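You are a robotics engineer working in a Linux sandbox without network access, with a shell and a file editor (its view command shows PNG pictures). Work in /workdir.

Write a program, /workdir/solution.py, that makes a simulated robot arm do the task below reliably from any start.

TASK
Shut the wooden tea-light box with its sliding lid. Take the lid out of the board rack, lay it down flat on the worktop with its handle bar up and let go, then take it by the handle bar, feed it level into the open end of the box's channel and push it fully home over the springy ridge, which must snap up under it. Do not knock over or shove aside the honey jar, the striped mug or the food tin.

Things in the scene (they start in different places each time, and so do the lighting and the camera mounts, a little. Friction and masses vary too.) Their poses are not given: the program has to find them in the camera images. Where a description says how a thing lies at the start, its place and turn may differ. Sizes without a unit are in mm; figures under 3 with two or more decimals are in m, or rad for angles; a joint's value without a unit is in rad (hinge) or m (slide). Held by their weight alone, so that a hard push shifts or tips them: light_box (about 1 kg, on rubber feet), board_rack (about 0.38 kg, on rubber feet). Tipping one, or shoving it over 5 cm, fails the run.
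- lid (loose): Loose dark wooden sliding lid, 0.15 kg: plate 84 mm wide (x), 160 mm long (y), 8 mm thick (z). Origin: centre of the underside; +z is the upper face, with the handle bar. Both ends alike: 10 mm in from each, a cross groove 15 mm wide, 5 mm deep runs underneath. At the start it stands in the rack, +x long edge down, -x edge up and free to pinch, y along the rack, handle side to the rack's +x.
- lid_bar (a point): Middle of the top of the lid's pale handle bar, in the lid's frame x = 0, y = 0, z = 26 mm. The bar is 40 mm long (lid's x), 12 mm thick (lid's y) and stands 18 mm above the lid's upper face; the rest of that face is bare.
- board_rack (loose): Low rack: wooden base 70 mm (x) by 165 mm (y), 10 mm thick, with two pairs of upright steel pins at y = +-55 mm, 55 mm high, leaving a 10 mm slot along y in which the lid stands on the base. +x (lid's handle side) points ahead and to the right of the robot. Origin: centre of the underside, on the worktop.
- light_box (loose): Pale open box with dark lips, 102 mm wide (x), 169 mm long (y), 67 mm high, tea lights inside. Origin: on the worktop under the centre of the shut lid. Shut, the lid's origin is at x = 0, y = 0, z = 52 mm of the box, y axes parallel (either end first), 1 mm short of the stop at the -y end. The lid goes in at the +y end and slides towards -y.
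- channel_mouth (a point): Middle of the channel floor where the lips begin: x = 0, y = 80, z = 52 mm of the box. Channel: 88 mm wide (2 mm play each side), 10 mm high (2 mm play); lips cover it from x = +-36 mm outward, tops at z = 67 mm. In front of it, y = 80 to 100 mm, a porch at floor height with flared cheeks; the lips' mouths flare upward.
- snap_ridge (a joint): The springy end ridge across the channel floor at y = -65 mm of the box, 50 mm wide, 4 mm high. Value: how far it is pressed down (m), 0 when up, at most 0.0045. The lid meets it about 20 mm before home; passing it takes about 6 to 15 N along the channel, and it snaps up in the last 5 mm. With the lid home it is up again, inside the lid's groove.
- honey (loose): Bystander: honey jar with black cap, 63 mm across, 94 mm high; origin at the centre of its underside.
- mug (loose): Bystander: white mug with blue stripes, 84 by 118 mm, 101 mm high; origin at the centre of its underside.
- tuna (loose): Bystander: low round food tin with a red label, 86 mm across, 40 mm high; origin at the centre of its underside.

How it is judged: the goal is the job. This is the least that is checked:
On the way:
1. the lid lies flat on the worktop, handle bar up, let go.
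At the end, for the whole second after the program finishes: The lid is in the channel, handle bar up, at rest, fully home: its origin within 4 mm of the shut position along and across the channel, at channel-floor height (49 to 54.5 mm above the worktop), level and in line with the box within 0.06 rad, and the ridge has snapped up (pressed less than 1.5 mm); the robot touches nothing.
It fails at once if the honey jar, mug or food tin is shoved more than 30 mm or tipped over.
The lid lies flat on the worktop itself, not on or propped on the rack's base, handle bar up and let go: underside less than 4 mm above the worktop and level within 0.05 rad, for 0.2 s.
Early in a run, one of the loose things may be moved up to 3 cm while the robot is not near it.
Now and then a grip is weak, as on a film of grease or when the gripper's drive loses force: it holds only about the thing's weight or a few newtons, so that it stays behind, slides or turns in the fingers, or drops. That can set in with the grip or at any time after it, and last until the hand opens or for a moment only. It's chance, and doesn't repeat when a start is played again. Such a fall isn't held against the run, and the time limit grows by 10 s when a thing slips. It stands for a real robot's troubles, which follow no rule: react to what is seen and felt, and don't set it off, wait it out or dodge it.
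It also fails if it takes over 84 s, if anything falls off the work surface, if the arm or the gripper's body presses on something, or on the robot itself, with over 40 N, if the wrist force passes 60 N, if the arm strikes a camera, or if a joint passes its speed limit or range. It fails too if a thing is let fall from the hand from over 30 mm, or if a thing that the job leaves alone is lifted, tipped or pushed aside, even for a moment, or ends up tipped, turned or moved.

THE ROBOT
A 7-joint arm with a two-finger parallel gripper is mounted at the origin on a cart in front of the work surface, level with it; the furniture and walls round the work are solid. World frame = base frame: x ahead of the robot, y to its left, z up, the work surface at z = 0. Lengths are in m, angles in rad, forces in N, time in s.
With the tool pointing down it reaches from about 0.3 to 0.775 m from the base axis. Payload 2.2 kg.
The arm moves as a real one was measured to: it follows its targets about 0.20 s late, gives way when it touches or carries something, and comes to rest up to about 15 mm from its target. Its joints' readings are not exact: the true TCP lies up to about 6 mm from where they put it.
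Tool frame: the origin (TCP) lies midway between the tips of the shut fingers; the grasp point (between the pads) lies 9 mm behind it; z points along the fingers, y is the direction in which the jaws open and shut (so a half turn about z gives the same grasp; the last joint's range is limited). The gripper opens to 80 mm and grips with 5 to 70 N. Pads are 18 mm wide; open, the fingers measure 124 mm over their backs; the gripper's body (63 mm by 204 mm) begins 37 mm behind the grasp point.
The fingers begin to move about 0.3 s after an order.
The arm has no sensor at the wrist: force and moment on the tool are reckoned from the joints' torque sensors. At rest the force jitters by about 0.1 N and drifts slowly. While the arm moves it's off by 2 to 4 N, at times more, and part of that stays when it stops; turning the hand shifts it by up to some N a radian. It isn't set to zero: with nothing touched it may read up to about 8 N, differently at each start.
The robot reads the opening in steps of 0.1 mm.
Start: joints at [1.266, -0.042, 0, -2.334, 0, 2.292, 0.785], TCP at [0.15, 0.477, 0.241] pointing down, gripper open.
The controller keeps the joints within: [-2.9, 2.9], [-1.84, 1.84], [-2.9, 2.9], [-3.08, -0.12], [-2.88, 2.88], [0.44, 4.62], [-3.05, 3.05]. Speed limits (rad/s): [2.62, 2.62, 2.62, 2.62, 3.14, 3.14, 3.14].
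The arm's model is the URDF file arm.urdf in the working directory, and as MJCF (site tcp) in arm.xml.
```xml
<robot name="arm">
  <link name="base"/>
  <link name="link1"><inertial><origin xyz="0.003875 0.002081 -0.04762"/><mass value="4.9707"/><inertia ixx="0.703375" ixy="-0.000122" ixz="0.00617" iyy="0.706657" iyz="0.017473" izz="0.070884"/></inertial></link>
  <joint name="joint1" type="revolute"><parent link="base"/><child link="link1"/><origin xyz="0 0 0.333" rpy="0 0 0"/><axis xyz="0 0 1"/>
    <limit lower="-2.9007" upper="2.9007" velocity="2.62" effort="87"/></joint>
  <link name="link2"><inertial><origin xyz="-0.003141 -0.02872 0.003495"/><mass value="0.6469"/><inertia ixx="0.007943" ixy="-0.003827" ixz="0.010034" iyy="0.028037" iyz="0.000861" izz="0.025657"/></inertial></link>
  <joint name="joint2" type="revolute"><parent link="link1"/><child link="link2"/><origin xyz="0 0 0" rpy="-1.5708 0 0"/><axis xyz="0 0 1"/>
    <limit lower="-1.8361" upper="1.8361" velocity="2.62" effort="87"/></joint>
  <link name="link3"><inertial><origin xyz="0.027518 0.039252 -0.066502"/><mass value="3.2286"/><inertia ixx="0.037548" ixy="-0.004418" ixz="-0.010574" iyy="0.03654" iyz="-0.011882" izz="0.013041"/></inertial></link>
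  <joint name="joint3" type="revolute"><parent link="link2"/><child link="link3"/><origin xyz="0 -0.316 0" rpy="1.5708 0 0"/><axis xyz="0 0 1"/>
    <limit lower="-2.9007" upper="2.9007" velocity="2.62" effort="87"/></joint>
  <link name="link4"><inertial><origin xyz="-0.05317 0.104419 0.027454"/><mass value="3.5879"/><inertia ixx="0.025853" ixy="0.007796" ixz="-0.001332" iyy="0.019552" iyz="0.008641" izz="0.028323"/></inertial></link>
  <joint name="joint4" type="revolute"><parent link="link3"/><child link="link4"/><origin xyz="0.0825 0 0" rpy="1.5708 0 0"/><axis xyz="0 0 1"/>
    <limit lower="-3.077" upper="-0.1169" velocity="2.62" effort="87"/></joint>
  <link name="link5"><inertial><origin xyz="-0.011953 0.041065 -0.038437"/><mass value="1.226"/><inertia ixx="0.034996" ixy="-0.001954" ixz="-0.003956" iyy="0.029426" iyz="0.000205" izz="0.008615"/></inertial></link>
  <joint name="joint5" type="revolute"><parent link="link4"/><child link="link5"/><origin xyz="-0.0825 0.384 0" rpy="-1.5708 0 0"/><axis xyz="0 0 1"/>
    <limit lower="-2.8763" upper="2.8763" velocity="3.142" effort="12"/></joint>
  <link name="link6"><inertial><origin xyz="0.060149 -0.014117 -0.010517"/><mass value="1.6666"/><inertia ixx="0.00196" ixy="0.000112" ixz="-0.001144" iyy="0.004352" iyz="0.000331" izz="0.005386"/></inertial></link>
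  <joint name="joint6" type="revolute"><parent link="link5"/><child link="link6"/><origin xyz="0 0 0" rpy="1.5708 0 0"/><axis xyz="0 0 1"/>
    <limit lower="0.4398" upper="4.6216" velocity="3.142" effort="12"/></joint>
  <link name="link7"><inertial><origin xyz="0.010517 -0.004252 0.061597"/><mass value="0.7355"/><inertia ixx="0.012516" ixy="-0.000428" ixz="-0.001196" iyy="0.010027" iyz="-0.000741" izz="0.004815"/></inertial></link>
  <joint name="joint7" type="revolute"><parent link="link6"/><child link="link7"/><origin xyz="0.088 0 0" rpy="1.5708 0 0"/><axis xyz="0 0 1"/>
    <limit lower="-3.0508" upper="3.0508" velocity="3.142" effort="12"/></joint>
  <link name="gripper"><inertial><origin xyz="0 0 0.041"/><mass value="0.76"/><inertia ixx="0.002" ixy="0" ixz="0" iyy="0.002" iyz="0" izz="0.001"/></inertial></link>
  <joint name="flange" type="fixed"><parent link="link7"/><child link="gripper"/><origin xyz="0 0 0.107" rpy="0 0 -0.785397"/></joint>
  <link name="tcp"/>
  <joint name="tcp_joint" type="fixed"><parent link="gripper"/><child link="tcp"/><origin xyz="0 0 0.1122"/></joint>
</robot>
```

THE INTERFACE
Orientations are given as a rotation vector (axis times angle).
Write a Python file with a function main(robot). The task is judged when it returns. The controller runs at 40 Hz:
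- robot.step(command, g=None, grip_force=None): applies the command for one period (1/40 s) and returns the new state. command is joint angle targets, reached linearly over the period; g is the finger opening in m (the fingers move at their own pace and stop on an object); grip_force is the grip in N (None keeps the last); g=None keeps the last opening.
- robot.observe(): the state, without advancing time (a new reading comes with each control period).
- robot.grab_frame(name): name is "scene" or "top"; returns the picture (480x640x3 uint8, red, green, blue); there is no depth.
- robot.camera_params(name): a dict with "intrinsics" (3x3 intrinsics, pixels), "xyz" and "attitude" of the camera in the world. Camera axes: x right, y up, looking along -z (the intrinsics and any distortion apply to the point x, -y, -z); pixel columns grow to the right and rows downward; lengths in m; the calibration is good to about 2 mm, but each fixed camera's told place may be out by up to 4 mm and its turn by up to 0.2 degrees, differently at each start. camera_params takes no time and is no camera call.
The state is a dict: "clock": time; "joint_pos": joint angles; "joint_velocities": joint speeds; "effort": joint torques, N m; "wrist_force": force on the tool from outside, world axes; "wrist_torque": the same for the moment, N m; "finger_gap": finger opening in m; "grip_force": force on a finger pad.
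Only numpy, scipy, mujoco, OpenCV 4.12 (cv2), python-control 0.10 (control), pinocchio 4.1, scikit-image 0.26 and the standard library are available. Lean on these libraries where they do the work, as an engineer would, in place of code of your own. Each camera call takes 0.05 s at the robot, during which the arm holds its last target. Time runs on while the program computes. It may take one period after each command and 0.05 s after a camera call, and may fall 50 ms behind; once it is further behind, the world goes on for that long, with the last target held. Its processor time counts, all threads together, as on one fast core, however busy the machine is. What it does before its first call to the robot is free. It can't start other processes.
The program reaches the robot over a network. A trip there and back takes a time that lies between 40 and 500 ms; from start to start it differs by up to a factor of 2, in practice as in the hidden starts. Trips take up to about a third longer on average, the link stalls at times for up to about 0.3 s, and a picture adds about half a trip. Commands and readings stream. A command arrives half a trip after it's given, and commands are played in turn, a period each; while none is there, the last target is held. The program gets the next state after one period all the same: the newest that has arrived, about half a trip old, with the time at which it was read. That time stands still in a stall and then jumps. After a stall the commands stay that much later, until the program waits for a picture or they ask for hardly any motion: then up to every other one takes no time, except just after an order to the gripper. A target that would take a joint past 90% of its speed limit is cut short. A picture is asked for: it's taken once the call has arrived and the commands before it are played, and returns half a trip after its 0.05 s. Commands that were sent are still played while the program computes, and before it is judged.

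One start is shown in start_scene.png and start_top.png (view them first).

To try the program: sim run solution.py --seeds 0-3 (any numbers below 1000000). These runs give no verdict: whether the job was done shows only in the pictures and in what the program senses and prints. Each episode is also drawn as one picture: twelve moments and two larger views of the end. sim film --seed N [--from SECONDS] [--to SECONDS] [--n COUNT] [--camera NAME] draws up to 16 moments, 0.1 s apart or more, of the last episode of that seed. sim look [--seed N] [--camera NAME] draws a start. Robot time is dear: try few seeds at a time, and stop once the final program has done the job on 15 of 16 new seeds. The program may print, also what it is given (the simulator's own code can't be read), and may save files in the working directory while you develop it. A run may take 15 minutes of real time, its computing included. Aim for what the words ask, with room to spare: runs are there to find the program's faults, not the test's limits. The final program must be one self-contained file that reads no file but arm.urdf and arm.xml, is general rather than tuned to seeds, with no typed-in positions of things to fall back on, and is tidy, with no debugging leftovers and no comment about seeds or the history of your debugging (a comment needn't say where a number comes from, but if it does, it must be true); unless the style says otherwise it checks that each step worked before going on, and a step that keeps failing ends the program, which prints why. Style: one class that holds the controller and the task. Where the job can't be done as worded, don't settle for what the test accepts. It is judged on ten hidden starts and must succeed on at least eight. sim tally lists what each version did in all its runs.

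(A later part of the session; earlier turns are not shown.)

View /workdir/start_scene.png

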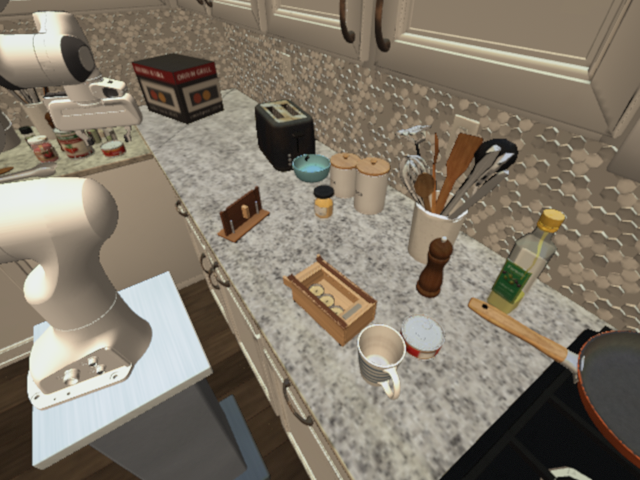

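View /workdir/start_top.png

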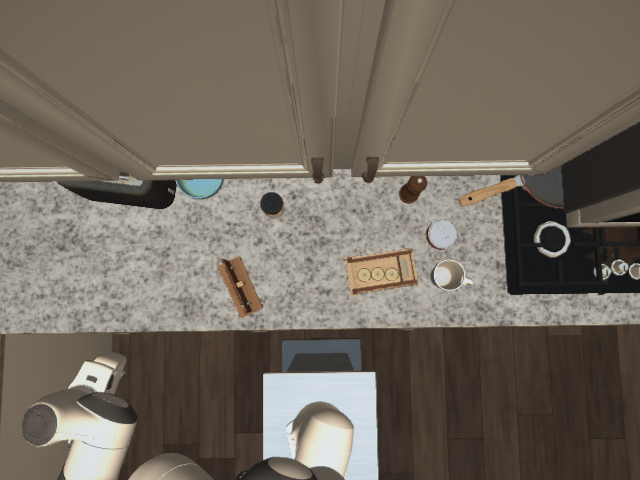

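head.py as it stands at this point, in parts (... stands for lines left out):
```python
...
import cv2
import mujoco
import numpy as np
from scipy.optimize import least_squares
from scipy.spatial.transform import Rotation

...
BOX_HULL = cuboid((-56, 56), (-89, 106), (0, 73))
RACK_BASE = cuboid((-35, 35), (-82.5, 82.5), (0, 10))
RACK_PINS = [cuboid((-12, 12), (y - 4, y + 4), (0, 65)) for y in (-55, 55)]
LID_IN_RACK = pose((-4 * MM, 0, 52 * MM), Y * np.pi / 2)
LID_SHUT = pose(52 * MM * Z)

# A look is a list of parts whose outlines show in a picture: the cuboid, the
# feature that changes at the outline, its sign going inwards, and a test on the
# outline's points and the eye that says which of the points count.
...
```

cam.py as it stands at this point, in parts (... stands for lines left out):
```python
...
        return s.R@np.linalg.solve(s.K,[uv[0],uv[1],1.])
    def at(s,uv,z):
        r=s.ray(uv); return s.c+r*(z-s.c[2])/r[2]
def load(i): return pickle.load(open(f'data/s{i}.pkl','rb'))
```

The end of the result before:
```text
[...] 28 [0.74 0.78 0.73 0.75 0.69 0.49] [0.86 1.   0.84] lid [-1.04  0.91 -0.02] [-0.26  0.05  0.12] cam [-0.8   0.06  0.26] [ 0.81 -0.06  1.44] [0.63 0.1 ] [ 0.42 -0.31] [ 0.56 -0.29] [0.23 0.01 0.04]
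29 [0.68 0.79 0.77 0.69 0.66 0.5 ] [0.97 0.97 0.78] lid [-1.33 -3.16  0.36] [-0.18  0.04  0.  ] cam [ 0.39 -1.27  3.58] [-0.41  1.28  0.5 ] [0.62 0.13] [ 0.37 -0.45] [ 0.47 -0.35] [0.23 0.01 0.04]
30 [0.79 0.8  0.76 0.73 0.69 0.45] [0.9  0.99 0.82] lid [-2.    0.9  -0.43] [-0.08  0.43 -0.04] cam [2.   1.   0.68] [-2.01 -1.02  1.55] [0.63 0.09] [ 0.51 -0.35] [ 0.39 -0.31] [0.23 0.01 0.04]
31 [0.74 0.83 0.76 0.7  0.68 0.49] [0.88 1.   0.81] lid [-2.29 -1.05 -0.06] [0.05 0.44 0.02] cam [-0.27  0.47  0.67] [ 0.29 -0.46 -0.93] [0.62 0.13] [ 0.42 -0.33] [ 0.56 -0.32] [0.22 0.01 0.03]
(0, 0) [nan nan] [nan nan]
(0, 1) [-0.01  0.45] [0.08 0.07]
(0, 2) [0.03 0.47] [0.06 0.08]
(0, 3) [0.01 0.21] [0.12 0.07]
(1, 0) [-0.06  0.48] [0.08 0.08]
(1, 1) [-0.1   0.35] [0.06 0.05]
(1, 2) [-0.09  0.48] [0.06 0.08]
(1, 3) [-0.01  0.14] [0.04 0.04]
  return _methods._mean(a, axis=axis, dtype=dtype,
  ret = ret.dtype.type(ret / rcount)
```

```bash
cd /workdir; python - <<'E'
s=open('head.py').read()
s=s.replace("from scipy.optimize import","from scipy.interpolate import CubicSpline\nfrom scipy.optimize import")
s=s.replace('''LID_IN_RACK =''','''BOX_WALLS = [cuboid((-50, 50), (-88, 80), (2, 50)), cuboid((-50, 50), (-89, -81), (50, 64))] + [
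    cuboid((side * 35, side * 52), (-89, 94), (60, 69)) for side in (-1, 1)]
HONEY = SimpleNamespace(radius=32 * MM, height=94 * MM)
# From above the mug and the tin look alike, so both count as the taller one.
CUP = SimpleNamespace(radius=50 * MM, height=101 * MM)
LID_IN_RACK =''')
s=s.replace('''# A look is a list''','''# The work place: the wall cupboards with their handles, the arm's own column,
# the worktop's front edge, and the height allowed for kitchenware at the back.
CUPBOARDS = cuboid((550, 1000), (-1000, 1000), (465, 1200))
COLUMN = cuboid((-160, 120), (-120, 120), (-50, 400))
WORKTOP_EDGE = 0.27
CLUTTER_HEIGHT = 0.21

# A look is a list''')
open('head.py','w').write(s)
E
cat > body.py <<'E'
def find_clutter(camera, known):
    """Distance map of the kitchenware at the back, leaving out the known things."""
    bright, woody = cv2.split(cv2.blur(plan_view(camera, 0), (5, 5)))
    x = PLAN_GRID[..., 0]
    taken = ((bright < 0.25) | (abs(woody) > 0.3)) & (x > 0.58)
    taken &= ~hidden(PLAN_GRID.reshape(-1, 3), camera.T[:3, 3], known).reshape(x.shape)
    taken = cv2.morphologyEx(taken.astype(np.uint8), cv2.MORPH_OPEN, np.ones((7, 7)))
    taken[x > 0.72] = 1         # hidden by the cupboards
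    return cv2.distanceTransform(1 - taken, cv2.DIST_L2, 5) * PLAN_CELL


def upright(position, shape, margin=0.0):
    """A round thing as a solid."""
    r = shape.radius + margin
    return pose(position), np.array([[-r, -r, 0], [r, r, shape.height]])


def round_distance(points, position, shape):
    sideways = np.linalg.norm((points - position)[..., :2], axis=-1) - shape.radius
    return prism_distance(sideways, points[..., 2] - shape.height)


def prism_distance(sideways, above):
    return np.hypot(np.maximum(sideways, 0), np.maximum(above, 0)) + np.minimum(np.maximum(sideways, above), 0)


# ----------------------------------------------------------------- the arm

# Servo model, fitted to recorded motions: a joint spring and damper plus a
# Cartesian one at the flange, with dry friction in each joint.
JOINT_STIFFNESS = np.diag([40, 30, 50, 25, 35, 25, 10.0])
JOINT_DAMPING = np.diag([6, 8, 7, 6, 3.8, 2.9, 1.2])
FLANGE_STIFFNESS = np.diag([430, 430, 430, 13, 13, 13.0])
FLANGE_DAMPING = np.diag([41, 41, 41, 1.8, 1.8, 1.8])
FRICTION = np.array([0.75, 1.25, 0.62, 1.0, 0.9, 0.52, 0.35])
HAND_SAG = 2.3          # N of the hand's weight that the arm does not make up for
LID_WEIGHT = 1.5
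FLANGE = np.array([0, 0, -0.1122])
LAGS = slice(3, 12)     # periods by which a reading may trail its target

JOINT_LOW = np.array([-2.7, -1.65, -2.7, -2.85, -2.7, 0.9, -2.85])
JOINT_HIGH = np.array([2.7, 1.65, 2.7, -0.4, 2.7, 4.3, 2.85])
EASY_POSTURE = np.array([0, 0, 0, -2, 0, 2, 0.8])
POSTURE_PULL = np.array([0, 1, 1, 1, 1, 1, 0.2])

# Hulls of the hand (tool frame) and of the arm's links (their own frames).
HAND_BODY = cuboid((-31.5, 31.5), (-102, 102), (-120, -46))
HAND_NECK = cuboid((-45, 45), (-45, 95), (-170, -112))
FINGERS = cuboid((-11, 11), (-36, 36), (-46, 0))
LINKS = {
    "link2": cuboid((-55, 55), (-195, 55), (-55, 130)),
    "link3": cuboid((-55, 138), (-55, 111), (-121, 55)),
    "link4": cuboid((-138, 55), (-55, 124), (-56, 111)),
    "link5": cuboid((-55, 55), (-55, 125), (-260, 50)),
    "link6": cuboid((-48, 132), (-52, 82), (-44, 56)),
}
HAND_POINTS = np.vstack([lattice(HAND_BODY, (2, 9, 3)), lattice(HAND_NECK, (2, 3, 2))])
WRIST_POINTS = {name: lattice(LINKS[name], (3, 3, 3)) for name in ("link5", "link6")}
LID_POINTS = lattice(PLATE, (4, 7, 1))

GRIP_FORCE = 50.0
PAD_HALF_WIDTH = 9 * MM
TIP_GAP = 3 * MM        # between the finger tips and the lid's face
CARRY_HEIGHT = 80 * MM  # of the lid's lowest point: above the pins and the box
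FEED_START = pose((0, 184 * MM, 54.5 * MM))     # lid in the box's frame
TRIES = 4


def bar_grasp(tilt, turn):
    """The hand in the lid's frame, its tips just touching the lid's face.

    The hand leans by `tilt` towards the lid's -x and is turned about its own
    axis by `turn`; without a turn the jaws span the bar's thickness.
    """
    tip = (9 * MM * np.sin(tilt), 0, PLATE[1, 2] + PAD_HALF_WIDTH * abs(np.cos(turn) * np.sin(tilt)))
    return pose(tip, (np.pi - tilt) * Y) @ pose(rotvec=turn * Z)


def backed_off(hand, length):
    return hand @ pose(-length * Z)


class LidTask:
    """The arm's controller and the task that runs on it.

    A step that goes wrong raises RuntimeError; `run` then looks where the lid
    is and carries on from there.
    """

    def __init__(self, robot):
        self.model = mujoco.MjModel.from_xml_path("arm.xml")
        self.data = mujoco.MjData(self.model)
        self.robot = robot
        self.cameras = {name: camera_from(robot.camera_params(name)) for name in ("top", "scene")}
        self.state = robot.observe()
        self.fresh = True
        self.park = np.array(self.state["joint_pos"])
        self.targets = deque([self.park] * LAGS.stop, LAGS.stop)    # newest first
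        self.trim = np.zeros(7)         # integrated torque correction
        self.push = np.zeros(3)         # force that the tool is to exert
        self.opening = 0.08
        self.held = None                # the lid in the tool frame, while gripped
        self.grip_gap = 0.0
        self.skew = np.zeros(3)         # place seen by the cameras less place read from the joints
        self.box = self.rack = self.lid = self.honey = self.cups = self.clutter = None
        self.laid_down = False

    # ---------------------------------------------------------- kinematics

    def fk(self, q):
        self.data.qpos[:] = q
        mujoco.mj_kinematics(self.model, self.data)
        return self.frame(self.data.site("tcp"))

    @staticmethod
    def frame(item):
        T = np.eye(4)
        T[:3, :3], T[:3, 3] = item.xmat.reshape(3, 3), item.xpos
        return T

    def jacobian(self, point):
        """Jacobian of a point on the hand, at the joint angles last given to fk."""
        mujoco.mj_comPos(self.model, self.data)
        J = np.zeros((6, 7))
        mujoco.mj_jac(self.model, self.data, J[:3], J[3:], point, self.model.body("gripper").id)
        return J

    def ik(self, goal, q, relax=0):
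        """Joint angles near q for a pose; `relax` steps also ease the posture."""
        for i in range(relax + 20):
            T = self.fk(q)
            error = np.r_[goal[:3, 3] - T[:3, 3], cv2.Rodrigues(goal[:3, :3] @ T[:3, :3].T)[0].ravel()]
            if i >= relax and abs(error).max() < 1e-5:
                return q
            J = self.jacobian(T[:3, 3].copy())
            drift = 0.15 * POSTURE_PULL * (EASY_POSTURE - q) * (i < relax)
            step = drift + J.T @ np.linalg.solve(J @ J.T + 1e-5 * np.eye(6), error - J @ drift)
            q = np.clip(q + step / max(1, abs(step).max() / 0.3), JOINT_LOW, JOINT_HIGH)
        return None

    def route(self, q, goals, relax=0):
        """Joint path along straight lines through the poses, or None."""
        path = [q]
        for goal in goals:
            start = self.fk(path[-1])
            turn = np.linalg.norm(rotvec_of(start[:3, :3].T @ goal[:3, :3]))
            count = int(max(np.linalg.norm((goal - start)[:3, 3]) / 0.02, turn / 0.12)) + 2
            for u in np.arange(1, count + 1) / count:
                q = self.ik(blend(start, goal, u), path[-1], relax)
                if q is None or abs(q - path[-1]).max() > 0.5:
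                    return None
                path.append(q)
        return np.array(path)

    def hand(self):
        return self.fk(self.state["joint_pos"])

    def aim(self):
        return self.fk(self.targets[0])

    # ---------------------------------------------------------- controller

    def servo(self, target, correct=True):
        """Follow the target for one period.

        The command is offset so that the arm's spring supplies the torque for
        damping, friction and load.  With `correct`, the remaining error is fed
        back; without, the arm yields to what it touches.
        """
        past = np.array(self.targets)
        self.targets.appendleft(target)
        speed = (target - past[0]) / DT
        acceleration = (speed - (past[1] - past[2]) / DT) / (2 * DT)

        T = self.fk(target)
        J = self.jacobian(apply(T, FLANGE))
        stiffness = JOINT_STIFFNESS + J.T @ FLANGE_STIFFNESS @ J
        load = self.push + Z * (HAND_SAG + LID_WEIGHT * (self.held is not None))
        torque = (JOINT_DAMPING + J.T @ FLANGE_DAMPING @ J) @ speed + self.jacobian(T[:3, 3].copy())[:3].T @ load
        mujoco.mj_forward(self.model, self.data)
        inertial = np.zeros(7)
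        mujoco.mj_mulM(self.model, self.data, inertial, acceleration)

        error = np.zeros(7)
        if correct and self.fresh:
            # The link's delay varies, so compare with the nearest recent stretch of the path.
            starts, chords = past[LAGS][:-1], np.diff(past[LAGS], axis=0)
            offsets = self.state["joint_pos"] - starts
            shares = np.clip(np.sum(offsets * chords, 1) / (np.sum(chords ** 2, 1) + 1e-12), 0, 1)
            error = np.clip(min(shares[:, None] * chords - offsets, key=np.linalg.norm), -0.02, 0.02)
            self.trim = np.clip(self.trim + 2.0 * DT * stiffness @ error, -1.5 * FRICTION, 1.5 * FRICTION)
        torque += 0.7 * inertial + self.trim + 0.5 * stiffness @ error
        torque += 0.85 * FRICTION * np.clip((speed + 1.5 * error) / 0.004, -1, 1)

        clock = self.state["clock"]
        self.state = self.robot.step(target + np.linalg.solve(stiffness, torque), self.opening, GRIP_FORCE)
        self.fresh = self.state["clock"] > clock
        if self.held is not None and self.state["finger_gap"] < 0.5 * self.grip_gap:
            self.held = None
            raise RuntimeError("the lid slipped out of the fingers")

    def hold(self, seconds, correct=True):
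        for _ in range(round(seconds / DT)):
            self.servo(self.targets[0], correct)

    def settle(self, tolerance=0.8 * MM, patience=1.0):
        """Wait until the hand rests on its target."""
        self.hold(0.15)
        for _ in range(round(patience / DT)):
            miss = inverse(self.aim()) @ self.hand()
            off = max(np.linalg.norm(miss[:3, 3]), 0.25 * np.linalg.norm(rotvec_of(miss[:3, :3])))
            if self.fresh and off < tolerance and abs(self.state["joint_velocities"]).max() < 0.015:
                return
            self.hold(DT)

    def play(self, path, speed=0.25, correct=True):
        """Run a joint path from rest to rest at a mean tool speed."""
        places = np.array([self.fk(q)[:3, 3] for q in path])
        spans = np.maximum(np.linalg.norm(np.diff(places, axis=0), axis=1) / speed,
                           abs(np.diff(path, axis=0)).max(1) / 0.85) + 1e-6
        curve = CubicSpline(np.r_[0, np.cumsum(spans)] / spans.sum(), path)
        count = round((spans.sum() + 0.3) / DT)
        for k in range(1, count + 1):
            self.servo(curve(ease(k / count)), correct)

    def move(self, *goals, speed=0.15, correct=True):
        path = self.route(self.targets[0], goals)
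        if path is None:
            raise RuntimeError("a straight move is out of reach")
        self.play(path, speed, correct)

    def advance(self, offset, correct=True):
        """Shift the target by an offset for one period; wait while the link stalls."""
        q = self.ik(shifted(self.aim(), offset * self.fresh), self.targets[0])
        if q is None:
            raise RuntimeError("a straight move is out of reach")
        self.servo(q, correct)

    def feel(self, direction, length, threshold, speed=0.015):
        """Creep until something resists; return the hand's pose there, or None."""
        start = self.aim()[:3, 3]
        resistance = []
        while (self.aim()[:3, 3] - start) @ direction < length:
            self.advance(direction * speed * DT * min(1, (len(resistance) + 1) / 5))
            if not self.fresh:
                continue
            resistance.append(-self.state["wrist_force"] @ direction)
            # The reading drifts, so it is compared with its own recent past.
            if len(resistance) > 8 and min(resistance[-2:]) - np.median(resistance[-26:-6]) > threshold:
                return self.hand()
        return None

    def set_fingers(self, opening):
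        """Move the fingers and wait until they stop."""
        self.opening = opening
        self.hold(0.45, correct=False)
        gaps = deque([np.inf], 4)
        for _ in range(round(1.5 / DT)):
            self.hold(DT, correct=False)
            if self.fresh:
                gaps.append(self.state["finger_gap"])
            if np.ptp(gaps) < 0.25 * MM and abs(gaps[-1] - self.grip_gap) < 0.5 * self.grip_gap or \
                    abs(gaps[-1] - opening) < 2 * MM:
                return

    # ----------------------------------------------------------- perception

    def arm_solids(self):
        hand = shifted(self.hand(), self.skew)
        links = [(self.frame(self.data.body(name)), hull) for name, hull in LINKS.items()]
        return links + [(hand, hull) for hull in (HAND_BODY, HAND_NECK, FINGERS)]

    def solids(self, subject):
        """Whatever may hide the subject from a camera."""
        solids = self.arm_solids()
        if self.cups is not None:
            solids += [upright(p, CUP, -8 * MM) for p in self.cups]
        if subject != "box" and self.box is not None:
            solids += [(self.box, wall) for wall in BOX_WALLS]
        if subject != "lid" and self.lid is not None:
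            solids += [(self.lid, PLATE), (self.lid, BAR)]
        return solids

    def fit(self, name, guess, spread, cameras=None):
        return fit_pose(cameras or list(self.cameras.values()), name, guess, np.array(spread), self.solids(name))

    def take_pictures(self):
        self.hold(DT, correct=False)
        for name, camera in self.cameras.items():
            camera.features = features_of(self.robot.grab_frame(name), camera)
        self.state = self.robot.observe()

    def search_fixture(self, name):
        """Find the box or the rack anywhere in the top picture."""
        top = self.cameras["top"]
        wood = np.clip(plan_view(top, 0.06 if name == "box" else 0.01)[..., WOODY] / 0.3, 0, 1)
        if name == "box":
            guess = find_rectangle(wood, 0.102, 0.189, np.arange(-0.8, 0.81, 0.08), 0.02)[0] @ pose(-5.5 * MM * Y)
        else:
            wood[distance(PLAN_GRID + 0.03 * Z, self.box, BOX_HULL) < 0.02] = 0
            guess = find_rectangle(wood, 0.07, 0.165, np.arange(-1.7, 0.1, 0.08), 0.015)[0]
        return self.fit(name, guess, (0.01, 0.01, 0, 0, 0, 0.1), [top])

    def locate_bystanders(self):
        """Find the jar, the mug and the tin; one that is hidden keeps its place."""
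        top = self.cameras["top"]
        plan = plan_view(top, HONEY.height)
        black = (plan[..., BRIGHT] < 0.3) & (plan[..., WOODY] < 0.4 * plan[..., BRIGHT])
        jars = roundness(plan, 0.06) * cv2.blur(black.astype(np.float32), (11, 11))
        rims = roundness(plan_view(top, CUP.height), 0.082)

        def best(response, known):
            near = True if known is None else np.linalg.norm(PLAN_GRID - known, axis=2) < 0.045
            place, score = peak_of(response * near)
            if score < 0.5 and known is None:
                raise RuntimeError("the jar, the mug or the tin cannot be seen")
            response[np.linalg.norm(PLAN_GRID - place, axis=2) < 0.06] = 0
            return place if score >= 0.5 else known

        self.honey = best(jars, self.honey)
        self.cups = [best(rims, known) for known in self.cups or (None, None)]

    def survey(self):
        """First look at the scene: find everything and align the cameras."""
        self.take_pictures()
        self.locate_bystanders()
        for name in ("box", "rack"):
            T, _, share = self.search_fixture(name)
            if share < 0.5:
                raise RuntimeError(f"the {name} cannot be seen")
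            setattr(self, name, T)
        self.lid = self.rack @ LID_IN_RACK
        found = align_cameras(list(self.cameras.values()), {"box": self.box, "rack": self.rack}, self.solids("box"))
        self.box, self.rack = found["box"], found["rack"]
        known = [upright(self.honey, HONEY, 8 * MM), (self.box, BOX_HULL), (self.rack, RACK_BASE), (self.lid, PLATE)]
        self.clutter = find_clutter(self.cameras["top"], known + [upright(p, CUP) for p in self.cups])

    def track_fixture(self, name):
        """Follow the box or the rack if it has moved; say whether it was seen."""
        spread = (0.004, 0.004, 0, 0, 0, 0.03)
        known = getattr(self, name)
        T, support, share = self.fit(name, known, spread)
        if share < 0.7:
            found = self.fit(name, self.search_fixture(name)[0], spread)
            if found[2] > share and np.linalg.norm((found[0] - known)[:3, 3]) < 0.06:
                T, support, share = found
        seen = share > 0.6 and support > 40
        if seen:
            setattr(self, name, T)
        return seen

    def refresh(self):
        """Update the things that may have moved since the last pictures."""
        self.locate_bystanders()
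        self.track_fixture("box")
        self.track_fixture("rack")

    def lid_guesses(self):
        """Poses that the loose lid may have, likeliest first, with their spread."""
        racked = (0.002, 0.01, 0.002, 0.01, 0.03, 0.005)
        loose = (0.01, 0.01, 0.005, 0.05, 0.05, 0.1)
        if self.lid[2, 2] > 0.5:
            yield self.lid, loose
        for along in (0, -0.015, 0.015):
            yield self.rack @ LID_IN_RACK @ pose(along * Y), racked
        for height in (0.008, 0.06):
            dark = np.clip(1 - plan_view(self.cameras["top"], height)[..., BRIGHT] / 0.6, 0, 0.6)
            dark[(PLAN_GRID[..., 0] < WORKTOP_EDGE) | (self.clutter < 0.01)] = 0.2
            flat = find_rectangle(dark, 0.082, 0.158, np.arange(0, np.pi, 0.1), 0.02)[0]
            flat[2, 3] = height - 0.008
            yield flat, loose
            for axis, tilt in itertools.product((X, -X, Y, -Y), (0.2, 0.45)):
                rise = np.sin(tilt) * abs(axis @ (0.08, 0.042, 0))
                yield shifted(flat, rise * Z) @ pose(rotvec=tilt * axis), (0.01, 0.01, 0.015, 0.2, 0.2, 0.1)

    def locate_lid(self, least_share):
        """Find the loose lid in the latest pictures; say whether it was seen."""
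        best, best_share = None, least_share
        for guess, spread in self.lid_guesses():
            T, support, share = self.fit("lid", guess, spread)
            self.note("lid guess", T[:3, 3], T[2, :3], support, share)
            if support > 50 and share > best_share:
                best, best_share = T, share
            if best_share > 0.72:
                break
        if best is not None:
            self.lid = best
        return best is not None

    def look_for_lid(self):
        """Look from where the arm is, and if need be with the arm out of the way."""
        self.take_pictures()
        self.refresh()
        if self.locate_lid(0.7):
            return
        self.travel(self.park)
        self.settle(3 * MM)
        self.take_pictures()
        self.refresh()
        if not self.locate_lid(0.5):
            raise RuntimeError("the lid cannot be found")

    def measure_grip(self):
        """Measure how the lid sits in the hand; say whether it was seen."""
        self.take_pictures()
        hand = self.hand()
        jaw_turns = [pose(-9 * MM * Z, a * Y) @ pose(9 * MM * Z) for a in (0.25, -0.25, 0.5, -0.5, 0.8, -0.8, 1.15, -1.15, 1.5, -1.5)]
        slides = [pose(d * axis) for d in (0.01, -0.01, 0.02, -0.02) for axis in (X, Z)]
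        best, best_share = None, 0.55
        for change in [np.eye(4)] + slides + jaw_turns:
            T, support, share = self.fit("lid", hand @ change @ self.held, (0.006, 0.006, 0.005, 0.006, 0.04, 0.006))
            self.note("in hand", (inverse(hand @ self.held) @ T)[:3, 3] * 1e3, np.degrees(rotvec_of((inverse(hand @ self.held) @ T)[:3, :3])), support, share)
            if support > 25 and share > best_share:
                best, best_share = T, share
            if best_share > 0.75:
                break
        if best is not None:
            self.held = inverse(hand) @ best
        self.lid = hand @ self.held
        return best is not None

    def note(self, *items):
        print(f"{self.state['clock']:.1f}", *[np.round(i, 3) if not isinstance(i, str) else i for i in items])

    # ------------------------------------------------------------- planning

    def room(self, points, with_lid=False):
        """Distance of each point from the nearest thing on or above the worktop."""
        solids = [(self.box, BOX_HULL), (self.rack, RACK_BASE), (np.eye(4), CUPBOARDS)]
        solids += [(self.rack, pins) for pins in RACK_PINS] + [(self.lid, PLATE)] * with_lid
        cells = np.clip((points[..., :2] - PLAN_GRID[0, 0, :2]) // PLAN_CELL, 0, np.array(self.clutter.shape) - 1)
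        sideways = self.clutter[tuple(np.moveaxis(cells.astype(int), -1, 0))]
        return np.min([distance(points, *solid) for solid in solids]
                      + [round_distance(points, p, CUP) for p in self.cups]
                      + [round_distance(points, self.honey, HONEY),
                         prism_distance(sideways, points[..., 2] - CLUTTER_HEIGHT)], axis=0)

    def path_room(self, path, held=None, with_lid=False):
        """Least room round the wrist, the hand and a carried lid along a joint path."""
        arm, carried = [], []
        for q in path:
            hand = self.fk(q)
            arm += [apply(hand, HAND_POINTS)]
            arm += [apply(self.frame(self.data.body(name)), p) for name, p in WRIST_POINTS.items()]
            carried += [apply(hand @ held, LID_POINTS)] if held is not None else []
        arm = np.vstack(arm)
        return min(self.room(np.vstack([arm] + carried), with_lid).min(),
                   distance(arm, np.eye(4), COLUMN).min(), arm[:, 2].min() + 15 * MM)

    def travel(self, goal):
        """Go to joint angles with the hand empty, by the roomiest of a few ways."""
        start = self.targets[0]
        raised = self.ik(shifted(self.fk(start), 0.06 * Z), start)
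        middle = (start + goal) / 2
        over = self.ik(shifted(self.fk(middle), 0.08 * Z), middle)
        best, best_room = None, 0.0
        for via in ([], [over], [raised], [raised, over], [self.park]):
            if any(q is None for q in via):
                continue
            stops = np.array([start, *via, goal])
            path = CubicSpline(np.linspace(0, 1, len(stops)), stops)(np.linspace(0, 1, 20))
            tips = np.vstack([apply(self.fk(q), lattice(FINGERS, (1, 2, 2))) for q in path[1:-1]])
            room = min(self.path_room(path[1:-1], with_lid=True), self.room(tips, True).min(), tips[:, 2].min())
            if room > best_room and np.all((path > JOINT_LOW - 0.05) & (path < JOINT_HIGH + 0.05)):
                best, best_room = path, room
            if best_room > 0.025:
                break
        self.note("travel room", best_room)
        if best is None:
            raise RuntimeError("no free way for the arm")
        self.play(best, speed=0.35)

    def grasp_options(self, tilts, turns=(0, np.pi)):
        """Ways to take the lid where it is, best first."""
        options = []
        for tilt, turn in itertools.product(tilts, turns):
            grasp = bar_grasp(tilt, turn)
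            contact = shifted(self.lid @ grasp, -self.skew)
            if contact[2, 2] > -0.5:
                continue
            near = backed_off(contact, 30 * MM)
            hover = shifted(near, (0.075 if self.lid[2, 2] < 0.5 else 0.02) * Z)
            seed = EASY_POSTURE + np.arctan2(hover[1, 3], hover[0, 3]) * np.eye(7)[0]
            seed[6] = wrap(seed[6] + yaw_of(self.fk(seed)) - yaw_of(hover))
            q = self.ik(hover, seed, relax=25)
            path = None if q is None else self.route(q, [near, contact])
            if path is not None:
                room = self.path_room(path)
                merit = min(room, 0.03) - 0.02 * abs(tilt - tilts[0]) - 0.002 * abs(q[6] - self.targets[0][6])
                options.append(SimpleNamespace(grasp=grasp, turn=turn, path=path, room=room, merit=merit))
        return sorted((o for o in options if o.room > 3 * MM), key=lambda o: -o.merit)

    def lifted(self, hand, held, height=CARRY_HEIGHT):
        """The hand raised until the lid's lowest point is at a height."""
        return shifted(hand, (height - apply(hand @ held, LID_POINTS)[:, 2].min()) * Z)

    def plan_laying(self, q, held):
        """Choose a free spot and a way there for the lid held at joint angles q.

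        The spot must leave room for the hand as it is, and for the upright hand
        that takes the lid again.  Returns the joint path to just above it.
        """
        lid = self.fk(q) @ held
        centres = lattice(cuboid((325, 595), (-150, 540), (0, 0)), (10, 24, 1))
        centres = centres[(self.room(centres) > 0.055) & (apply(inverse(self.box), centres)[:, 1] > 0.05)]
        upright_hand = lattice(HAND_BODY * [[1], [1]], (2, 9, 2))
        points = np.vstack([LID_POINTS, apply(inverse(held), HAND_POINTS[::2]),
                            apply(backed_off(bar_grasp(0, 0), TIP_GAP), upright_hand[1::2])])
        spots = []
        for turn in np.arange(-2.1, 2.2, 0.3):
            yaw = yaw_of(lid) + turn
            placed = centres[:, None] + apply(pose(rotvec=yaw * Z), points)
            room = np.minimum(self.room(placed).min(1), placed[:, :len(LID_POINTS), 0].min(1) - WORKTOP_EDGE)
            cost = (np.linalg.norm(centres - lid[:3, 3], axis=1) + 0.07 * abs(turn)
                    + 0.3 * np.linalg.norm(centres - (self.box @ FEED_START)[:3, 3], axis=1)
                    + 0.04 * abs(wrap(yaw - yaw_of(self.box), np.pi)) + 12 * np.maximum(0.04 - room, 0))
            spots += [(cost[i], pose(centres[i], yaw * Z)) for i in np.argsort(cost)[:5] if room[i] > 0.015]
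        best, best_room = None, 8 * MM
        for _, spot in sorted(spots, key=lambda s: s[0])[:25]:
            down = spot @ inverse(held)
            if self.path_room([], hand=down) if False else False:
                continue
            above = self.lifted(down, held, CARRY_HEIGHT + 10 * MM)
            across = self.route(q, [above], relax=2)
            descent = None if across is None else self.route(across[-1], [shifted(down, 22 * MM * Z), down])
            if descent is None:
                continue
            room = min(self.path_room(across, held) + 10 * MM, self.path_room(descent, held))
            if room > best_room:
                best, best_room = np.vstack([across, descent[1:-3]]), room
                self.note("spot", spot[:2, 3], yaw_of(spot), room, descent[-1])
            if best_room > 18 * MM:
                break
        return best

    # ----------------------------------------------------------------- task

    def grip(self, option, touch=True):
        """From the hover pose, put the fingers round the bar and close them."""
        self.grip_gap = 12 * MM if abs(np.sin(option.turn)) < 0.5 else 40 * MM
        contact = shifted(self.lid @ option.grasp, -self.skew)
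        inward = contact[:3, 2]
        slant = abs(inward @ self.lid[:3, 2])
        gap = TIP_GAP if slant > 0.95 else 0.5 * TIP_GAP
        self.move(backed_off(contact, 30 * MM), backed_off(contact, 12 * MM / slant), speed=0.1)
        self.settle(1.5 * MM, 0.5)
        if touch:
            touched = self.feel(inward, 24 * MM / slant, threshold=2.0)
            if touched is None:
                raise RuntimeError("the fingers did not find the lid's face")
            depth = (touched - contact)[:3, 3] @ inward
            self.note("touch depth", depth * 1e3)
            contact = backed_off(contact, -depth)
        self.move(backed_off(contact, gap / slant), speed=0.04)
        self.settle(patience=0.5)
        for _ in range(TRIES):
            self.set_fingers(0.0)
            self.hold(0.1, correct=False)
            self.note("grip", self.state["finger_gap"] * 1e3, self.state["grip_force"])
            if abs(self.state["finger_gap"] - self.grip_gap) > 3 * MM:
                raise RuntimeError("the fingers missed the bar")
            if self.state["grip_force"] > 0.5 * GRIP_FORCE:
                self.held = inverse(backed_off(option.grasp, gap / slant))
                return
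            self.set_fingers(self.grip_gap + 10 * MM)
        raise RuntimeError("the grip stays weak")

    def let_go(self):
        """Open the fingers and draw the hand back clear of the lid."""
        self.held = None
        self.push = np.zeros(3)
        self.set_fingers(self.grip_gap + 26 * MM)
        back = backed_off(self.aim(), 30 * MM)
        self.move(back, shifted(back, np.clip(0.14 - back[2, 3], 0.005, 0.09) * Z))

    def approach(self, choose):
        """Hover over the lid, and choose afresh if something has moved meanwhile."""
        for _ in range(TRIES):
            option = choose()
            self.opening = 38 * MM if abs(np.sin(option.turn)) < 0.5 else 66 * MM
            self.travel(option.path[0])
            self.settle(3 * MM, 0.4)
            before = np.array([self.lid[:3, 3], self.honey])
            self.take_pictures()
            self.refresh()
            if not self.locate_lid(0.6):
                raise RuntimeError("the lid is not where it was")
            if np.linalg.norm([self.lid[:3, 3], self.honey] - before, axis=1).max() < 8 * MM:
                return option
        raise RuntimeError("the lid keeps moving")

    def choose_fetch(self):
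        """A grasp from which the lid can be laid flat."""
        if self.lid[2, 2] < 0.5:
            options = self.grasp_options(np.radians([45, 50, 55, 60]))
        else:
            options = self.grasp_options(np.radians([0, 25, -25]), np.arange(4) * np.pi / 2)
        for option in options[:4]:
            held = inverse(backed_off(option.grasp, TIP_GAP))
            lift = self.route(option.path[-1], [self.lifted(self.fk(option.path[-1]), held)])
            if lift is not None and self.plan_laying(lift[-1], held) is not None:
                self.note("fetch", option.room, option.grasp[:3, 2], option.path[0])
                return option
        raise RuntimeError("there is no room to take the lid and lay it down")

    def lay_lid_down(self):
        """Take the lid from the rack, or wherever it leans, and lay it flat."""
        self.grip(self.approach(self.choose_fetch))
        self.move(self.lifted(self.aim(), self.held), speed=0.07)
        self.settle(2 * MM, 0.3)
        self.measure_grip()
        self.refresh()
        if apply(self.lid, LID_POINTS)[:, 2].min() < CARRY_HEIGHT - 8 * MM:
            self.move(self.lifted(self.aim(), self.held), speed=0.07)
        path = self.plan_laying(self.targets[0], self.held)
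        if path is None:
            raise RuntimeError("there is no room to lay the lid down")
        self.play(path)
        self.settle(2 * MM, 0.3)
        self.measure_grip()
        level = pose(self.lid[:3, 3] * [1, 1, 0] + 14 * MM * Z, yaw_of(self.lid) * Z)
        self.move(level @ inverse(self.held), speed=0.08)
        self.set_down()

    def set_down(self):
        """Lower the lid until it rests on something, and let go."""
        touched = self.feel(-Z, apply(self.aim() @ self.held, LID_POINTS)[:, 2].min() + 15 * MM, 3.0, speed=0.02)
        if touched is None:
            raise RuntimeError("the lid did not come to rest")
        self.lid = touched @ self.held
        self.note("set down", self.lid[:3, 3] * 1e3, self.lid[2, :3])
        self.let_go()

    def choose_upright(self):
        options = self.grasp_options([0.0])
        if not options:
            raise RuntimeError("there is no room for the hand over the lid")
        return options[0]

    def in_line(self, lid, relative):
        """The pose `relative` to the box, with whichever end first suits the lid."""
        ahead = self.box[:3, 1] @ lid[:3, 1] > 0
        return self.box @ relative @ pose(rotvec=0 * Z if ahead else np.pi * Z)

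    def line_up(self, relative, tolerance):
        """Bring the held lid to a pose relative to the box, checking by eye."""
        for _ in range(TRIES):
            self.move(self.in_line(self.lid, relative) @ inverse(self.held), speed=0.07)
            self.settle()
            seen = self.measure_grip()
            if not (self.track_fixture("box") and seen):
                raise RuntimeError("the lid or the box cannot be seen for lining up")
            goal = self.in_line(self.lid, relative)
            miss = abs(apply(self.lid, LID_POINTS) - apply(goal, LID_POINTS)).max()
            self.note("line up", miss * 1e3, (inverse(self.box) @ self.lid)[:3, 3] * 1e3, np.degrees(rotvec_of((inverse(goal) @ self.lid)[:3, :3])))
            if miss < tolerance:
                return
        raise RuntimeError("the lid does not line up with the channel")

    def carry_to_box(self):
        """Take the flat lid by its bar and hold it before the channel's mouth."""
        self.grip(self.approach(self.choose_upright))
        hand, grasp = self.aim(), self.held
        best, best_merit = None, -np.inf
        for height, end in itertools.product((CARRY_HEIGHT, 0.11), (0, np.pi)):
            start, shut = (self.box @ T @ pose(rotvec=end * Z) @ inverse(grasp) for T in (FEED_START, LID_SHUT))
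            path = self.route(self.targets[0], [self.lifted(hand, grasp, height), self.lifted(start, grasp, height)], relax=1)
            if path is not None and self.route(path[-1], [shut]) is not None:
                merit = min(self.path_room(path[3:], grasp), 7 * MM) - 0.001 * abs(path[-1] - path[0]).max() - 0.01 * height
                if merit > best_merit:
                    best, best_merit, best_height = path, merit, height
        if best is None:
            raise RuntimeError("the channel is out of reach")
        self.play(best, speed=0.15)
        self.lid = self.aim() @ self.held
        self.line_up(shifted(FEED_START, (best_height - FEED_START[2, 3]) * Z), 12 * MM)
        self.line_up(FEED_START, 2.5 * MM)
        self.skew = (self.lid - self.hand() @ grasp)[:3, 3]

    def lid_travel(self, hand):
        """How far the held lid is from shut, along the channel."""
        return (inverse(self.box) @ hand @ self.held)[1, 3]

    def slide_home(self):
        """Feed the held lid along the channel and push it over the ridge."""
        forward = -self.box[:3, 1]

        def on_line(y, z):
            return self.in_line(self.lid, pose((0, y, z))) @ inverse(self.held)

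        if self.lid_travel(self.aim()) > 0.175:
            self.move(on_line(0.174, FEED_START[2, 3]), speed=0.05)
        self.settle(patience=0.3)
        unloaded = np.array(self.state["wrist_force"])
        forces = deque([0.0], 4)

        def resistance():
            forces.append(-(self.state["wrist_force"] - unloaded) @ forward)
            return np.median(forces)

        # The channel guides the lid now, so the arm only yields.
        speed = 0.0
        while (y := self.lid_travel(self.aim())) > 26 * MM:
            speed = min(speed + 0.15 * DT, np.interp(y, (0.026, 0.05, 0.13, 0.15), (0.02, 0.06, 0.06, 0.025)))
            sink = np.clip((self.aim() @ self.held)[2, 3] - 53 * MM, 0, 0.12 * speed * DT)
            self.advance(forward * speed * DT - sink * Z, correct=False)
            if resistance() > 10:
                self.move(shifted(self.aim(), -forward * 0.02), speed=0.05, correct=False)
                raise RuntimeError("the lid jammed in the channel")

        # The push is built up as a force at the tool: a lead in position would tilt the hand.
        force, places = 0.0, deque(maxlen=10)
        for _ in range(round(6 / DT)):
            y = self.lid_travel(self.hand())
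            lead = y - self.lid_travel(self.aim())
            force = np.clip(force + 4000 * DT * np.clip(lead - 3 * MM, -4 * MM, 3 * MM) * self.fresh, 0, 26)
            self.push = force * forward
            self.advance(forward * 0.02 * DT * (lead < 6 * MM), correct=False)
            pressing = resistance()
            if self.fresh:
                places.append(y)
            stopped = len(places) == places.maxlen and np.ptp(places) < 0.4 * MM
            if y < -4 * MM or pressing > 28 or stopped and (force >= 26 or y < 2 * MM and pressing > 10):
                break
        self.note("pushed", y * 1e3, force, pressing)
        self.lid = self.hand() @ self.held
        self.push = np.zeros(3)
        self.move(self.hand(), speed=0.05, correct=False)
        self.let_go()

    def where_is_lid(self):
        """Name the loose lid's state."""
        relative = inverse(self.box) @ self.lid
        x, y, z = relative[:3, 3]
        tilt = np.arccos(min(self.lid[2, 2], 1))
        self.note("lid in box", relative[:3, 3] * 1e3, tilt, wrap(yaw_of(relative), np.pi))
        if abs(x) < 7 * MM and abs(wrap(yaw_of(relative), np.pi)) < 0.12 and y < 0.165 and 0.035 < z < 0.059:
            return "shut" if y < 2.5 * MM and tilt < 0.05 else "in the channel"
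        if z < 4 * MM and tilt < 0.06:
            return "flat" if self.grasp_options([0.0]) else "hemmed in"
        return "leaning"

    def recover(self):
        """After a failed step, put down what is held and draw back."""
        if self.held is not None and abs(self.lid_travel(self.aim())) > 0.17:
            self.set_down()
        else:
            self.let_go()

    def run(self):
        self.survey()
        if not self.locate_lid(0.5):
            raise RuntimeError("the lid cannot be found")
        attempts = dict.fromkeys(("leaning", "hemmed in", "flat", "in the channel"), 0)
        while (state := self.where_is_lid()) != "shut":
            print(f"{self.state['clock']:.1f} s: the lid is {state}")
            attempts[state] += 1
            if attempts[state] > TRIES:
                raise RuntimeError(f"the lid is still {state} after {TRIES} tries")
            try:
                if state == "flat":
                    self.carry_to_box()
                    self.slide_home()
                elif state == "in the channel":
                    self.grip(self.approach(self.choose_upright), touch=False)
                    self.measure_grip()
                    self.slide_home()
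                else:
                    self.lay_lid_down()
            except RuntimeError as trouble:
                print(f"{self.state['clock']:.1f} s: {trouble}")
                self.recover()
            self.settle(3 * MM, 0.3)
            self.look_for_lid()
        print(f"{self.state['clock']:.1f} s: the box is shut")


def main(robot):
    try:
        LidTask(robot).run()
    except RuntimeError as reason:
        print(f"Giving up: {reason}")
E
cat head.py body.py > solution.py
cat > off.py <<'E'
# offline planning check on saved starts
import pickle,time,sys,numpy as np, solution as S
np.set_printoptions(precision=3,suppress=True,linewidth=170)
class R:
    def __init__(s,d): s.d=d
    def observe(s): return s.d['s']
    def step(s,*a): return s.d['s']
    def grab_frame(s,n): return s.d[n]
    def camera_params(s,n): return s.d[n+'_p']
if __name__=='__main__':
  for i in eval(sys.argv[1]):
    t=S.LidTask(R(pickle.load(open(f'data/s{i}.pkl','rb')))); t0=time.process_time(); print('== seed',i)
    t.survey(); t.locate_lid(.5); t1=time.process_time()
    try:
        o=t.choose_fetch(); t2=time.process_time(); t.play=lambda *a,**k:0; t.travel(o.path[0])
        print('   times',round(t1-t0,2),round(t2-t1,2),'corridor',t.room(S.apply(t.box@S.FEED_START@S.pose((0,.03,0)),S.lattice(S.cuboid((-42,42),(-60,50),(0,0)),(15,15,1)))).min().round(3))
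    except RuntimeError as e: print('FAIL',e)
E
OMP_NUM_THREADS=1 python off.py "range(32)"
```

```text
== seed 0
0.0 lid guess [0.464 0.294 0.053] [-1.     0.003 -0.005] 266.931 0.853
0.0 spot [0.475 0.06 ] -0.276 0.01 [ 1.25   1.133 -0.814 -2.632  0.125  3.961  1.924]
0.0 spot [0.475 0.06 ] 0.024 0.018 [ 0.488  0.871 -0.277 -2.596  0.083  4.279  1.095]
0.0 spot [0.475 0.09 ] 0.324 0.02 [-0.136  0.857  0.221 -2.584 -0.142  4.258  0.517]
0.0 fetch 0.031 [ 0.766  0.    -0.643] [ 0.156  0.436  0.164 -1.99   0.654  2.029  1.561]
0.0 travel room 0.029
   times 0.37 0.22 corridor 0.048
== seed 1
0.0 lid guess [0.476 0.201 0.054] [-1.     0.001 -0.006] 260.259 0.824
FAIL there is no room to take the lid and lay it down
== seed 2
0.0 lid guess [0.502 0.403 0.052] [-1.     0.002 -0.002] 248.746 0.808
FAIL there is no room to take the lid and lay it down
== seed 3
0.0 lid guess [0.461 0.403 0.052] [-1.     0.001  0.002] 266.32 0.845
0.0 spot [0.475 0.18 ] -0.293 0.021 [ 1.717  1.299 -1.072 -2.529 -0.308  3.605  2.623]
0.0 fetch 0.03 [ 0.766  0.    -0.643] [ 0.3    0.527  0.207 -1.866  0.691  2.111  1.718]
0.0 travel room 0.032
   times 0.34 0.15 corridor 0.048
== seed 4
0.0 lid guess [0.476 0.282 0.053] [-1.    -0.001 -0.   ] 260.505 0.84
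0.0 spot [0.535 0.03 ] -0.502 0.017 [ 1.369  1.379 -1.016 -2.472 -0.052  3.689  2.402]
0.0 fetch 0.036 [ 0.819  0.    -0.574] [ 0.186  0.44   0.139 -1.953  0.547  2.033  1.571]
0.0 travel room 0.02
   times 0.33 0.21 corridor 0.048
== seed 5
0.0 lid guess [0.451 0.263 0.054] [-1.    -0.    -0.011] 257.037 0.816
0.0 spot [0.445 0.39 ] -1.076 0.022 [ 1.173  0.961 -0.238 -1.577 -0.713  1.833  0.145]
0.0 fetch 0.036 [ 0.866  0.    -0.5  ] [ 0.158  0.261  0.173 -2.233  0.655  2.277 -1.439]
0.0 travel room 0.027
   times 0.31 0.43 corridor 0.037
== seed 6
0.0 lid guess [0.436 0.411 0.054] [-1.  0. -0.] 264.712 0.838
0.0 spot [0.475 0.21 ] -0.189 0.021 [ 1.573  1.077 -0.919 -2.513 -0.051  3.612  2.144]
0.0 fetch 0.038 [ 0.707  0.    -0.707] [ 0.316  0.43   0.206 -2.05   0.948  2.226  1.68 ]
0.0 travel room 0.053
   times 0.32 0.16 corridor 0.048
== seed 7
0.0 lid guess [0.384 0.262 0.053] [-1.     0.003 -0.008] 230.141 0.752
0.0 spot [0.445 0.48 ] -0.038 0.011 [ 1.752  1.108 -0.923 -1.963 -0.715  3.063  2.85 ]
0.0 spot [0.535 0.45 ] -0.038 0.019 [ 1.581  1.213 -0.928 -1.866 -0.377  3.177  2.479]
0.0 fetch 0.035 [ 0.766  0.    -0.643] [ 0.229  0.308  0.098 -2.17   0.585  1.963  1.378]
0.0 travel room 0.051
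   times 0.31 0.13 corridor 0.048
== seed 8
0.0 lid guess [0.407 0.326 0.053] [-1.     0.003 -0.003] 262.986 0.835
0.0 spot [0.505 0.51 ] -0.478 0.017 [ 1.312  1.044 -0.493 -1.501 -0.58   2.436  2.774]
0.0 fetch 0.038 [ 0.707  0.    -0.707] [ 0.262  0.291  0.125 -2.249  0.958  2.162  1.535]
0.0 travel room 0.057
   times 0.32 0.17 corridor 0.045
== seed 9
0.0 lid guess [0.398 0.287 0.054] [-1.    -0.001 -0.007] 254.851 0.806
0.0 spot [0.535 0.15 ] 0.064 0.019 [ 0.694  0.822 -0.325 -2.411  0.149  3.924  1.133]
0.0 fetch 0.039 [ 0.707  0.    -0.707] [ 0.231  0.223  0.084 -2.346  0.984  2.157  1.493]
0.0 travel room 0.057
   times 0.32 0.16 corridor 0.048
== seed 10
0.0 lid guess [0.447 0.259 0.054] [-1.     0.001 -0.004] 268.138 0.849
0.0 spot [0.415 0.42 ] -0.084 0.017 [ 1.866  1.068 -0.943 -2.226 -0.266  3.192  2.477]
0.0 fetch 0.03 [ 0.707  0.    -0.707] [ 0.129  0.26   0.109 -2.295  1.011  2.192  1.535]
0.0 travel room 0.049
   times 0.32 0.17 corridor 0.048
== seed 11
0.0 lid guess [0.386 0.393 0.053] [-1.     0.001 -0.008] 249.918 0.801
0.0 spot [0.505 0.24 ] -0.181 0.021 [ 1.564  1.123 -0.982 -2.381 -0.263  3.532  2.338]
0.0 fetch 0.037 [ 0.707  0.    -0.707] [ 0.333  0.429  0.185 -2.038  0.784  2.045  1.557]
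0.0 travel room 0.057
   times 0.32 0.12 corridor 0.041
== seed 12
0.0 lid guess [0.371 0.335 0.053] [-1.    -0.    -0.008] 258.199 0.82
0.0 spot [0.475 0.15 ] -0.004 0.021 [ 1.07   0.89  -0.584 -2.578  0.136  3.967  1.48 ]
0.0 fetch 0.038 [ 0.707  0.    -0.707] [ 0.307  0.29   0.12  -2.246  0.876  2.09   1.488]
0.0 travel room 0.057
   times 0.32 0.17 corridor 0.048
== seed 13
0.0 lid guess [0.43  0.241 0.054] [-1.     0.001 -0.006] 255.773 0.812
0.0 spot [0.505 0.06 ] -0.374 0.021 [ 1.274  1.123 -0.948 -2.549 -0.151  3.76   2.167]
0.0 fetch 0.038 [ 0.707  0.    -0.707] [ 0.075  0.326  0.13  -2.18   0.762  2.006  1.452]
0.0 travel room 0.046
   times 0.32 0.14 corridor 0.048
== seed 14
0.0 lid guess [0.412 0.239 0.053] [-1.     0.001 -0.005] 264.995 0.839
0.0 spot [0.505 0.06 ] -0.194 0.021 [ 0.864  0.886 -0.574 -2.549  0.141  3.944  1.462]
0.0 fetch 0.038 [ 0.707  0.    -0.707] [ 0.111  0.244  0.092 -2.31   0.873  2.083  1.452]
0.0 travel room 0.053
   times 0.32 0.16 corridor 0.048
== seed 15
0.0 lid guess [0.422 0.174 0.055] [-1.     0.001 -0.01 ] 238.989 0.756
0.0 spot [0.355 0.33 ] -0.037 0.017 [ 2.027  1.044 -0.913 -2.583  0.099  3.454  2.201]
0.0 fetch 0.034 [ 0.707  0.    -0.707] [-0.012  0.199  0.066 -2.373  0.889  2.083  1.426]
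0.0 travel room 0.048
   times 0.31 0.17 corridor 0.028
== seed 16
0.0 lid guess [0.448 0.244 0.054] [-1.     0.001 -0.007] 245.209 0.778
0.0 spot [0.415 0.42 ] -0.091 0.016 [ 1.921  1.138 -1.018 -2.198 -0.572  3.171  2.829]
0.0 spot [0.445 0.45 ] -0.091 0.017 [ 1.809  1.134 -0.964 -2.056 -0.542  3.102  2.753]
0.0 fetch 0.037 [ 0.766  0.    -0.643] [ 0.107  0.327  0.124 -2.156  0.719  2.073  1.517]
0.0 travel room 0.033
   times 0.32 0.17 corridor 0.03
== seed 17
0.0 lid guess [0.441 0.37  0.054] [-1.    -0.001 -0.008] 245.088 0.778
0.0 spot [0.475 0.15 ] -0.275 0.022 [ 1.573  1.196 -1.043 -2.561 -0.319  3.694  2.461]
0.0 fetch 0.039 [ 0.707  0.    -0.707] [ 0.231  0.485  0.208 -1.948  0.756  2.034  1.601]
0.0 travel room 0.045
   times 0.32 0.15 corridor 0.041
== seed 18
0.0 lid guess [0.414 0.407 0.053] [-1.     0.001 -0.006] 254.483 0.808
0.0 spot [0.505 0.24 ] -0.239 0.021 [ 1.589  1.135 -1.022 -2.361 -0.397  3.471  2.515]
0.0 fetch 0.037 [ 0.707  0.    -0.707] [ 0.311  0.481  0.211 -1.963  0.784  2.067  1.614]
0.0 travel room 0.054
   times 0.32 0.12 corridor 0.003
== seed 19
0.0 lid guess [0.479 0.227 0.054] [-1.     0.001 -0.004] 265.631 0.843
0.0 spot [0.415 0.33 ] -1.202 0.021 [ 1.106  0.846 -0.18  -1.78  -0.716  1.835  0.27 ]
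0.0 fetch 0.02 [ 0.866  0.    -0.5  ] [ 0.073  0.265  0.177 -2.226  0.663  2.299 -1.405]
0.0 travel room 0.028
   times 0.32 0.22 corridor 0.012
== seed 20
0.0 lid guess [0.37  0.344 0.055] [-1.     0.    -0.005] 241.438 0.771
0.0 spot [0.475 0.18 ] -0.135 0.021 [ 1.519  1.119 -0.946 -2.551 -0.144  3.755  2.165]
0.0 fetch 0.039 [ 0.707  0.    -0.707] [ 0.307  0.355  0.143 -2.136  0.751  2.002  1.473]
0.0 travel room 0.057
   times 0.32 0.15 corridor 0.048
== seed 21
0.0 lid guess [0.497 0.292 0.055] [-1.     0.003 -0.005] 258.197 0.817
0.0 spot [0.445 0.12 ] 0.103 0.016 [ 0.479  0.777 -0.105 -2.657  0.183  4.192  0.961]
0.0 fetch 0.027 [ 0.707  0.    -0.707] [ 0.127  0.346  0.165 -2.173  1.063  2.276  1.641]
0.0 travel room 0.037
   times 0.32 0.32 corridor 0.026
== seed 22
0.0 lid guess [0.471 0.195 0.053] [-1.     0.    -0.009] 261.707 0.828
0.0 spot [0.445 0.36 ] 0.018 0.014 [ 1.799  1.149 -0.861 -2.338  0.271  3.497  1.933]
0.0 fetch 0.025 [ 0.766  0.    -0.643] [ 0.005  0.299  0.116 -2.203  0.779  2.119  1.538]
0.0 travel room 0.029
   times 0.32 0.47 corridor 0.048
== seed 23
0.0 lid guess [0.381 0.421 0.053] [-1.     0.002 -0.006] 253.523 0.805
0.0 spot [0.505 0.27 ] -0.135 0.021 [ 1.577  1.114 -0.964 -2.34  -0.243  3.506  2.3  ]
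0.0 fetch 0.037 [ 0.707  0.    -0.707] [ 0.369  0.469  0.202 -1.977  0.763  2.04   1.583]
0.0 travel room 0.057
   times 0.32 0.16 corridor 0.048
== seed 24
0.0 lid guess [0.361 0.419 0.054] [-1.    -0.    -0.002] 253.787 0.803
0.0 spot [0.445 0.24 ] -0.216 0.021 [ 1.773  1.15  -1.053 -2.519 -0.381  3.526  2.587]
0.0 fetch 0.038 [ 0.707  0.    -0.707] [ 0.489  0.283  0.125 -2.27   1.132  2.3    1.607]
0.0 travel room 0.058
   times 0.32 0.17 corridor 0.048
== seed 25
0.0 lid guess [0.505 0.384 0.054] [-1.     0.    -0.003] 252.587 0.825
FAIL there is no room to take the lid and lay it down
== seed 26
0.0 lid guess [0.395 0.329 0.054] [-1.    -0.    -0.005] 255.022 0.807
0.0 spot [0.505 0.18 ] -0.259 0.021 [ 1.518  1.151 -1.013 -2.451 -0.3    3.601  2.393]
0.0 fetch 0.038 [ 0.707  0.    -0.707] [ 0.253  0.348  0.145 -2.152  0.798  2.042  1.497]
0.0 travel room 0.057
   times 0.31 0.16 corridor 0.048
== seed 27
0.0 lid guess [0.445 0.323 0.053] [-1.     0.002 -0.002] 257.936 0.816
0.0 spot [0.535 0.15 ] -0.351 0.021 [ 1.403  1.126 -0.987 -2.391 -0.27   3.539  2.349]
0.0 fetch 0.036 [ 0.707  0.    -0.707] [ 0.171  0.421  0.182 -2.047  0.785  2.052  1.558]
0.0 travel room 0.043
   times 0.32 0.13 corridor 0.048
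== seed 28
0.0 lid guess [0.376 0.444 0.053] [-1.     0.002 -0.001] 264.897 0.841
0.0 spot [0.475 0.3  ] -0.252 0.021 [ 1.693  1.082 -1.039 -2.29  -0.693  3.298  2.85 ]
0.0 fetch 0.038 [ 0.707  0.    -0.707] [ 0.414  0.438  0.201 -2.031  0.865  2.142  1.632]
0.0 travel room 0.058
   times 0.33 0.14 corridor 0.02
== seed 29
0.0 lid guess [0.378 0.392 0.054] [-1.    -0.    -0.001] 241.617 0.777
0.0 spot [0.505 0.27 ] -0.109 0.021 [ 1.561  1.105 -0.943 -2.347 -0.192  3.533  2.224]
0.0 fetch 0.038 [ 0.707  0.    -0.707] [ 0.349  0.433  0.181 -2.021  0.74   2.011  1.541]
0.0 travel room 0.057
   times 0.31 0.14 corridor 0.048
== seed 30
0.0 lid guess [0.383 0.433 0.054] [-1.    -0.    -0.008] 262.037 0.832
0.0 spot [0.505 0.3  ] -0.19 0.021 [ 1.614  1.112 -1.002 -2.255 -0.47   3.37   2.574]
0.0 fetch 0.039 [ 0.707  0.    -0.707] [ 0.382  0.465  0.206 -1.984  0.803  2.077  1.615]
0.0 travel room 0.057
   times 0.33 0.12 corridor 0.024
== seed 31
0.0 lid guess [0.451 0.253 0.055] [-1.     0.    -0.008] 254.952 0.809
0.0 spot [0.415 0.42 ] 0.09 0.015 [ 1.834  1.077 -0.878 -2.278  0.042  3.39   2.064]
0.0 fetch 0.034 [ 0.707  0.    -0.707] [ 0.072  0.33   0.141 -2.182  0.849  2.076  1.512]
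0.0 travel room 0.043
   times 0.32 0.17 corridor 0.025
```

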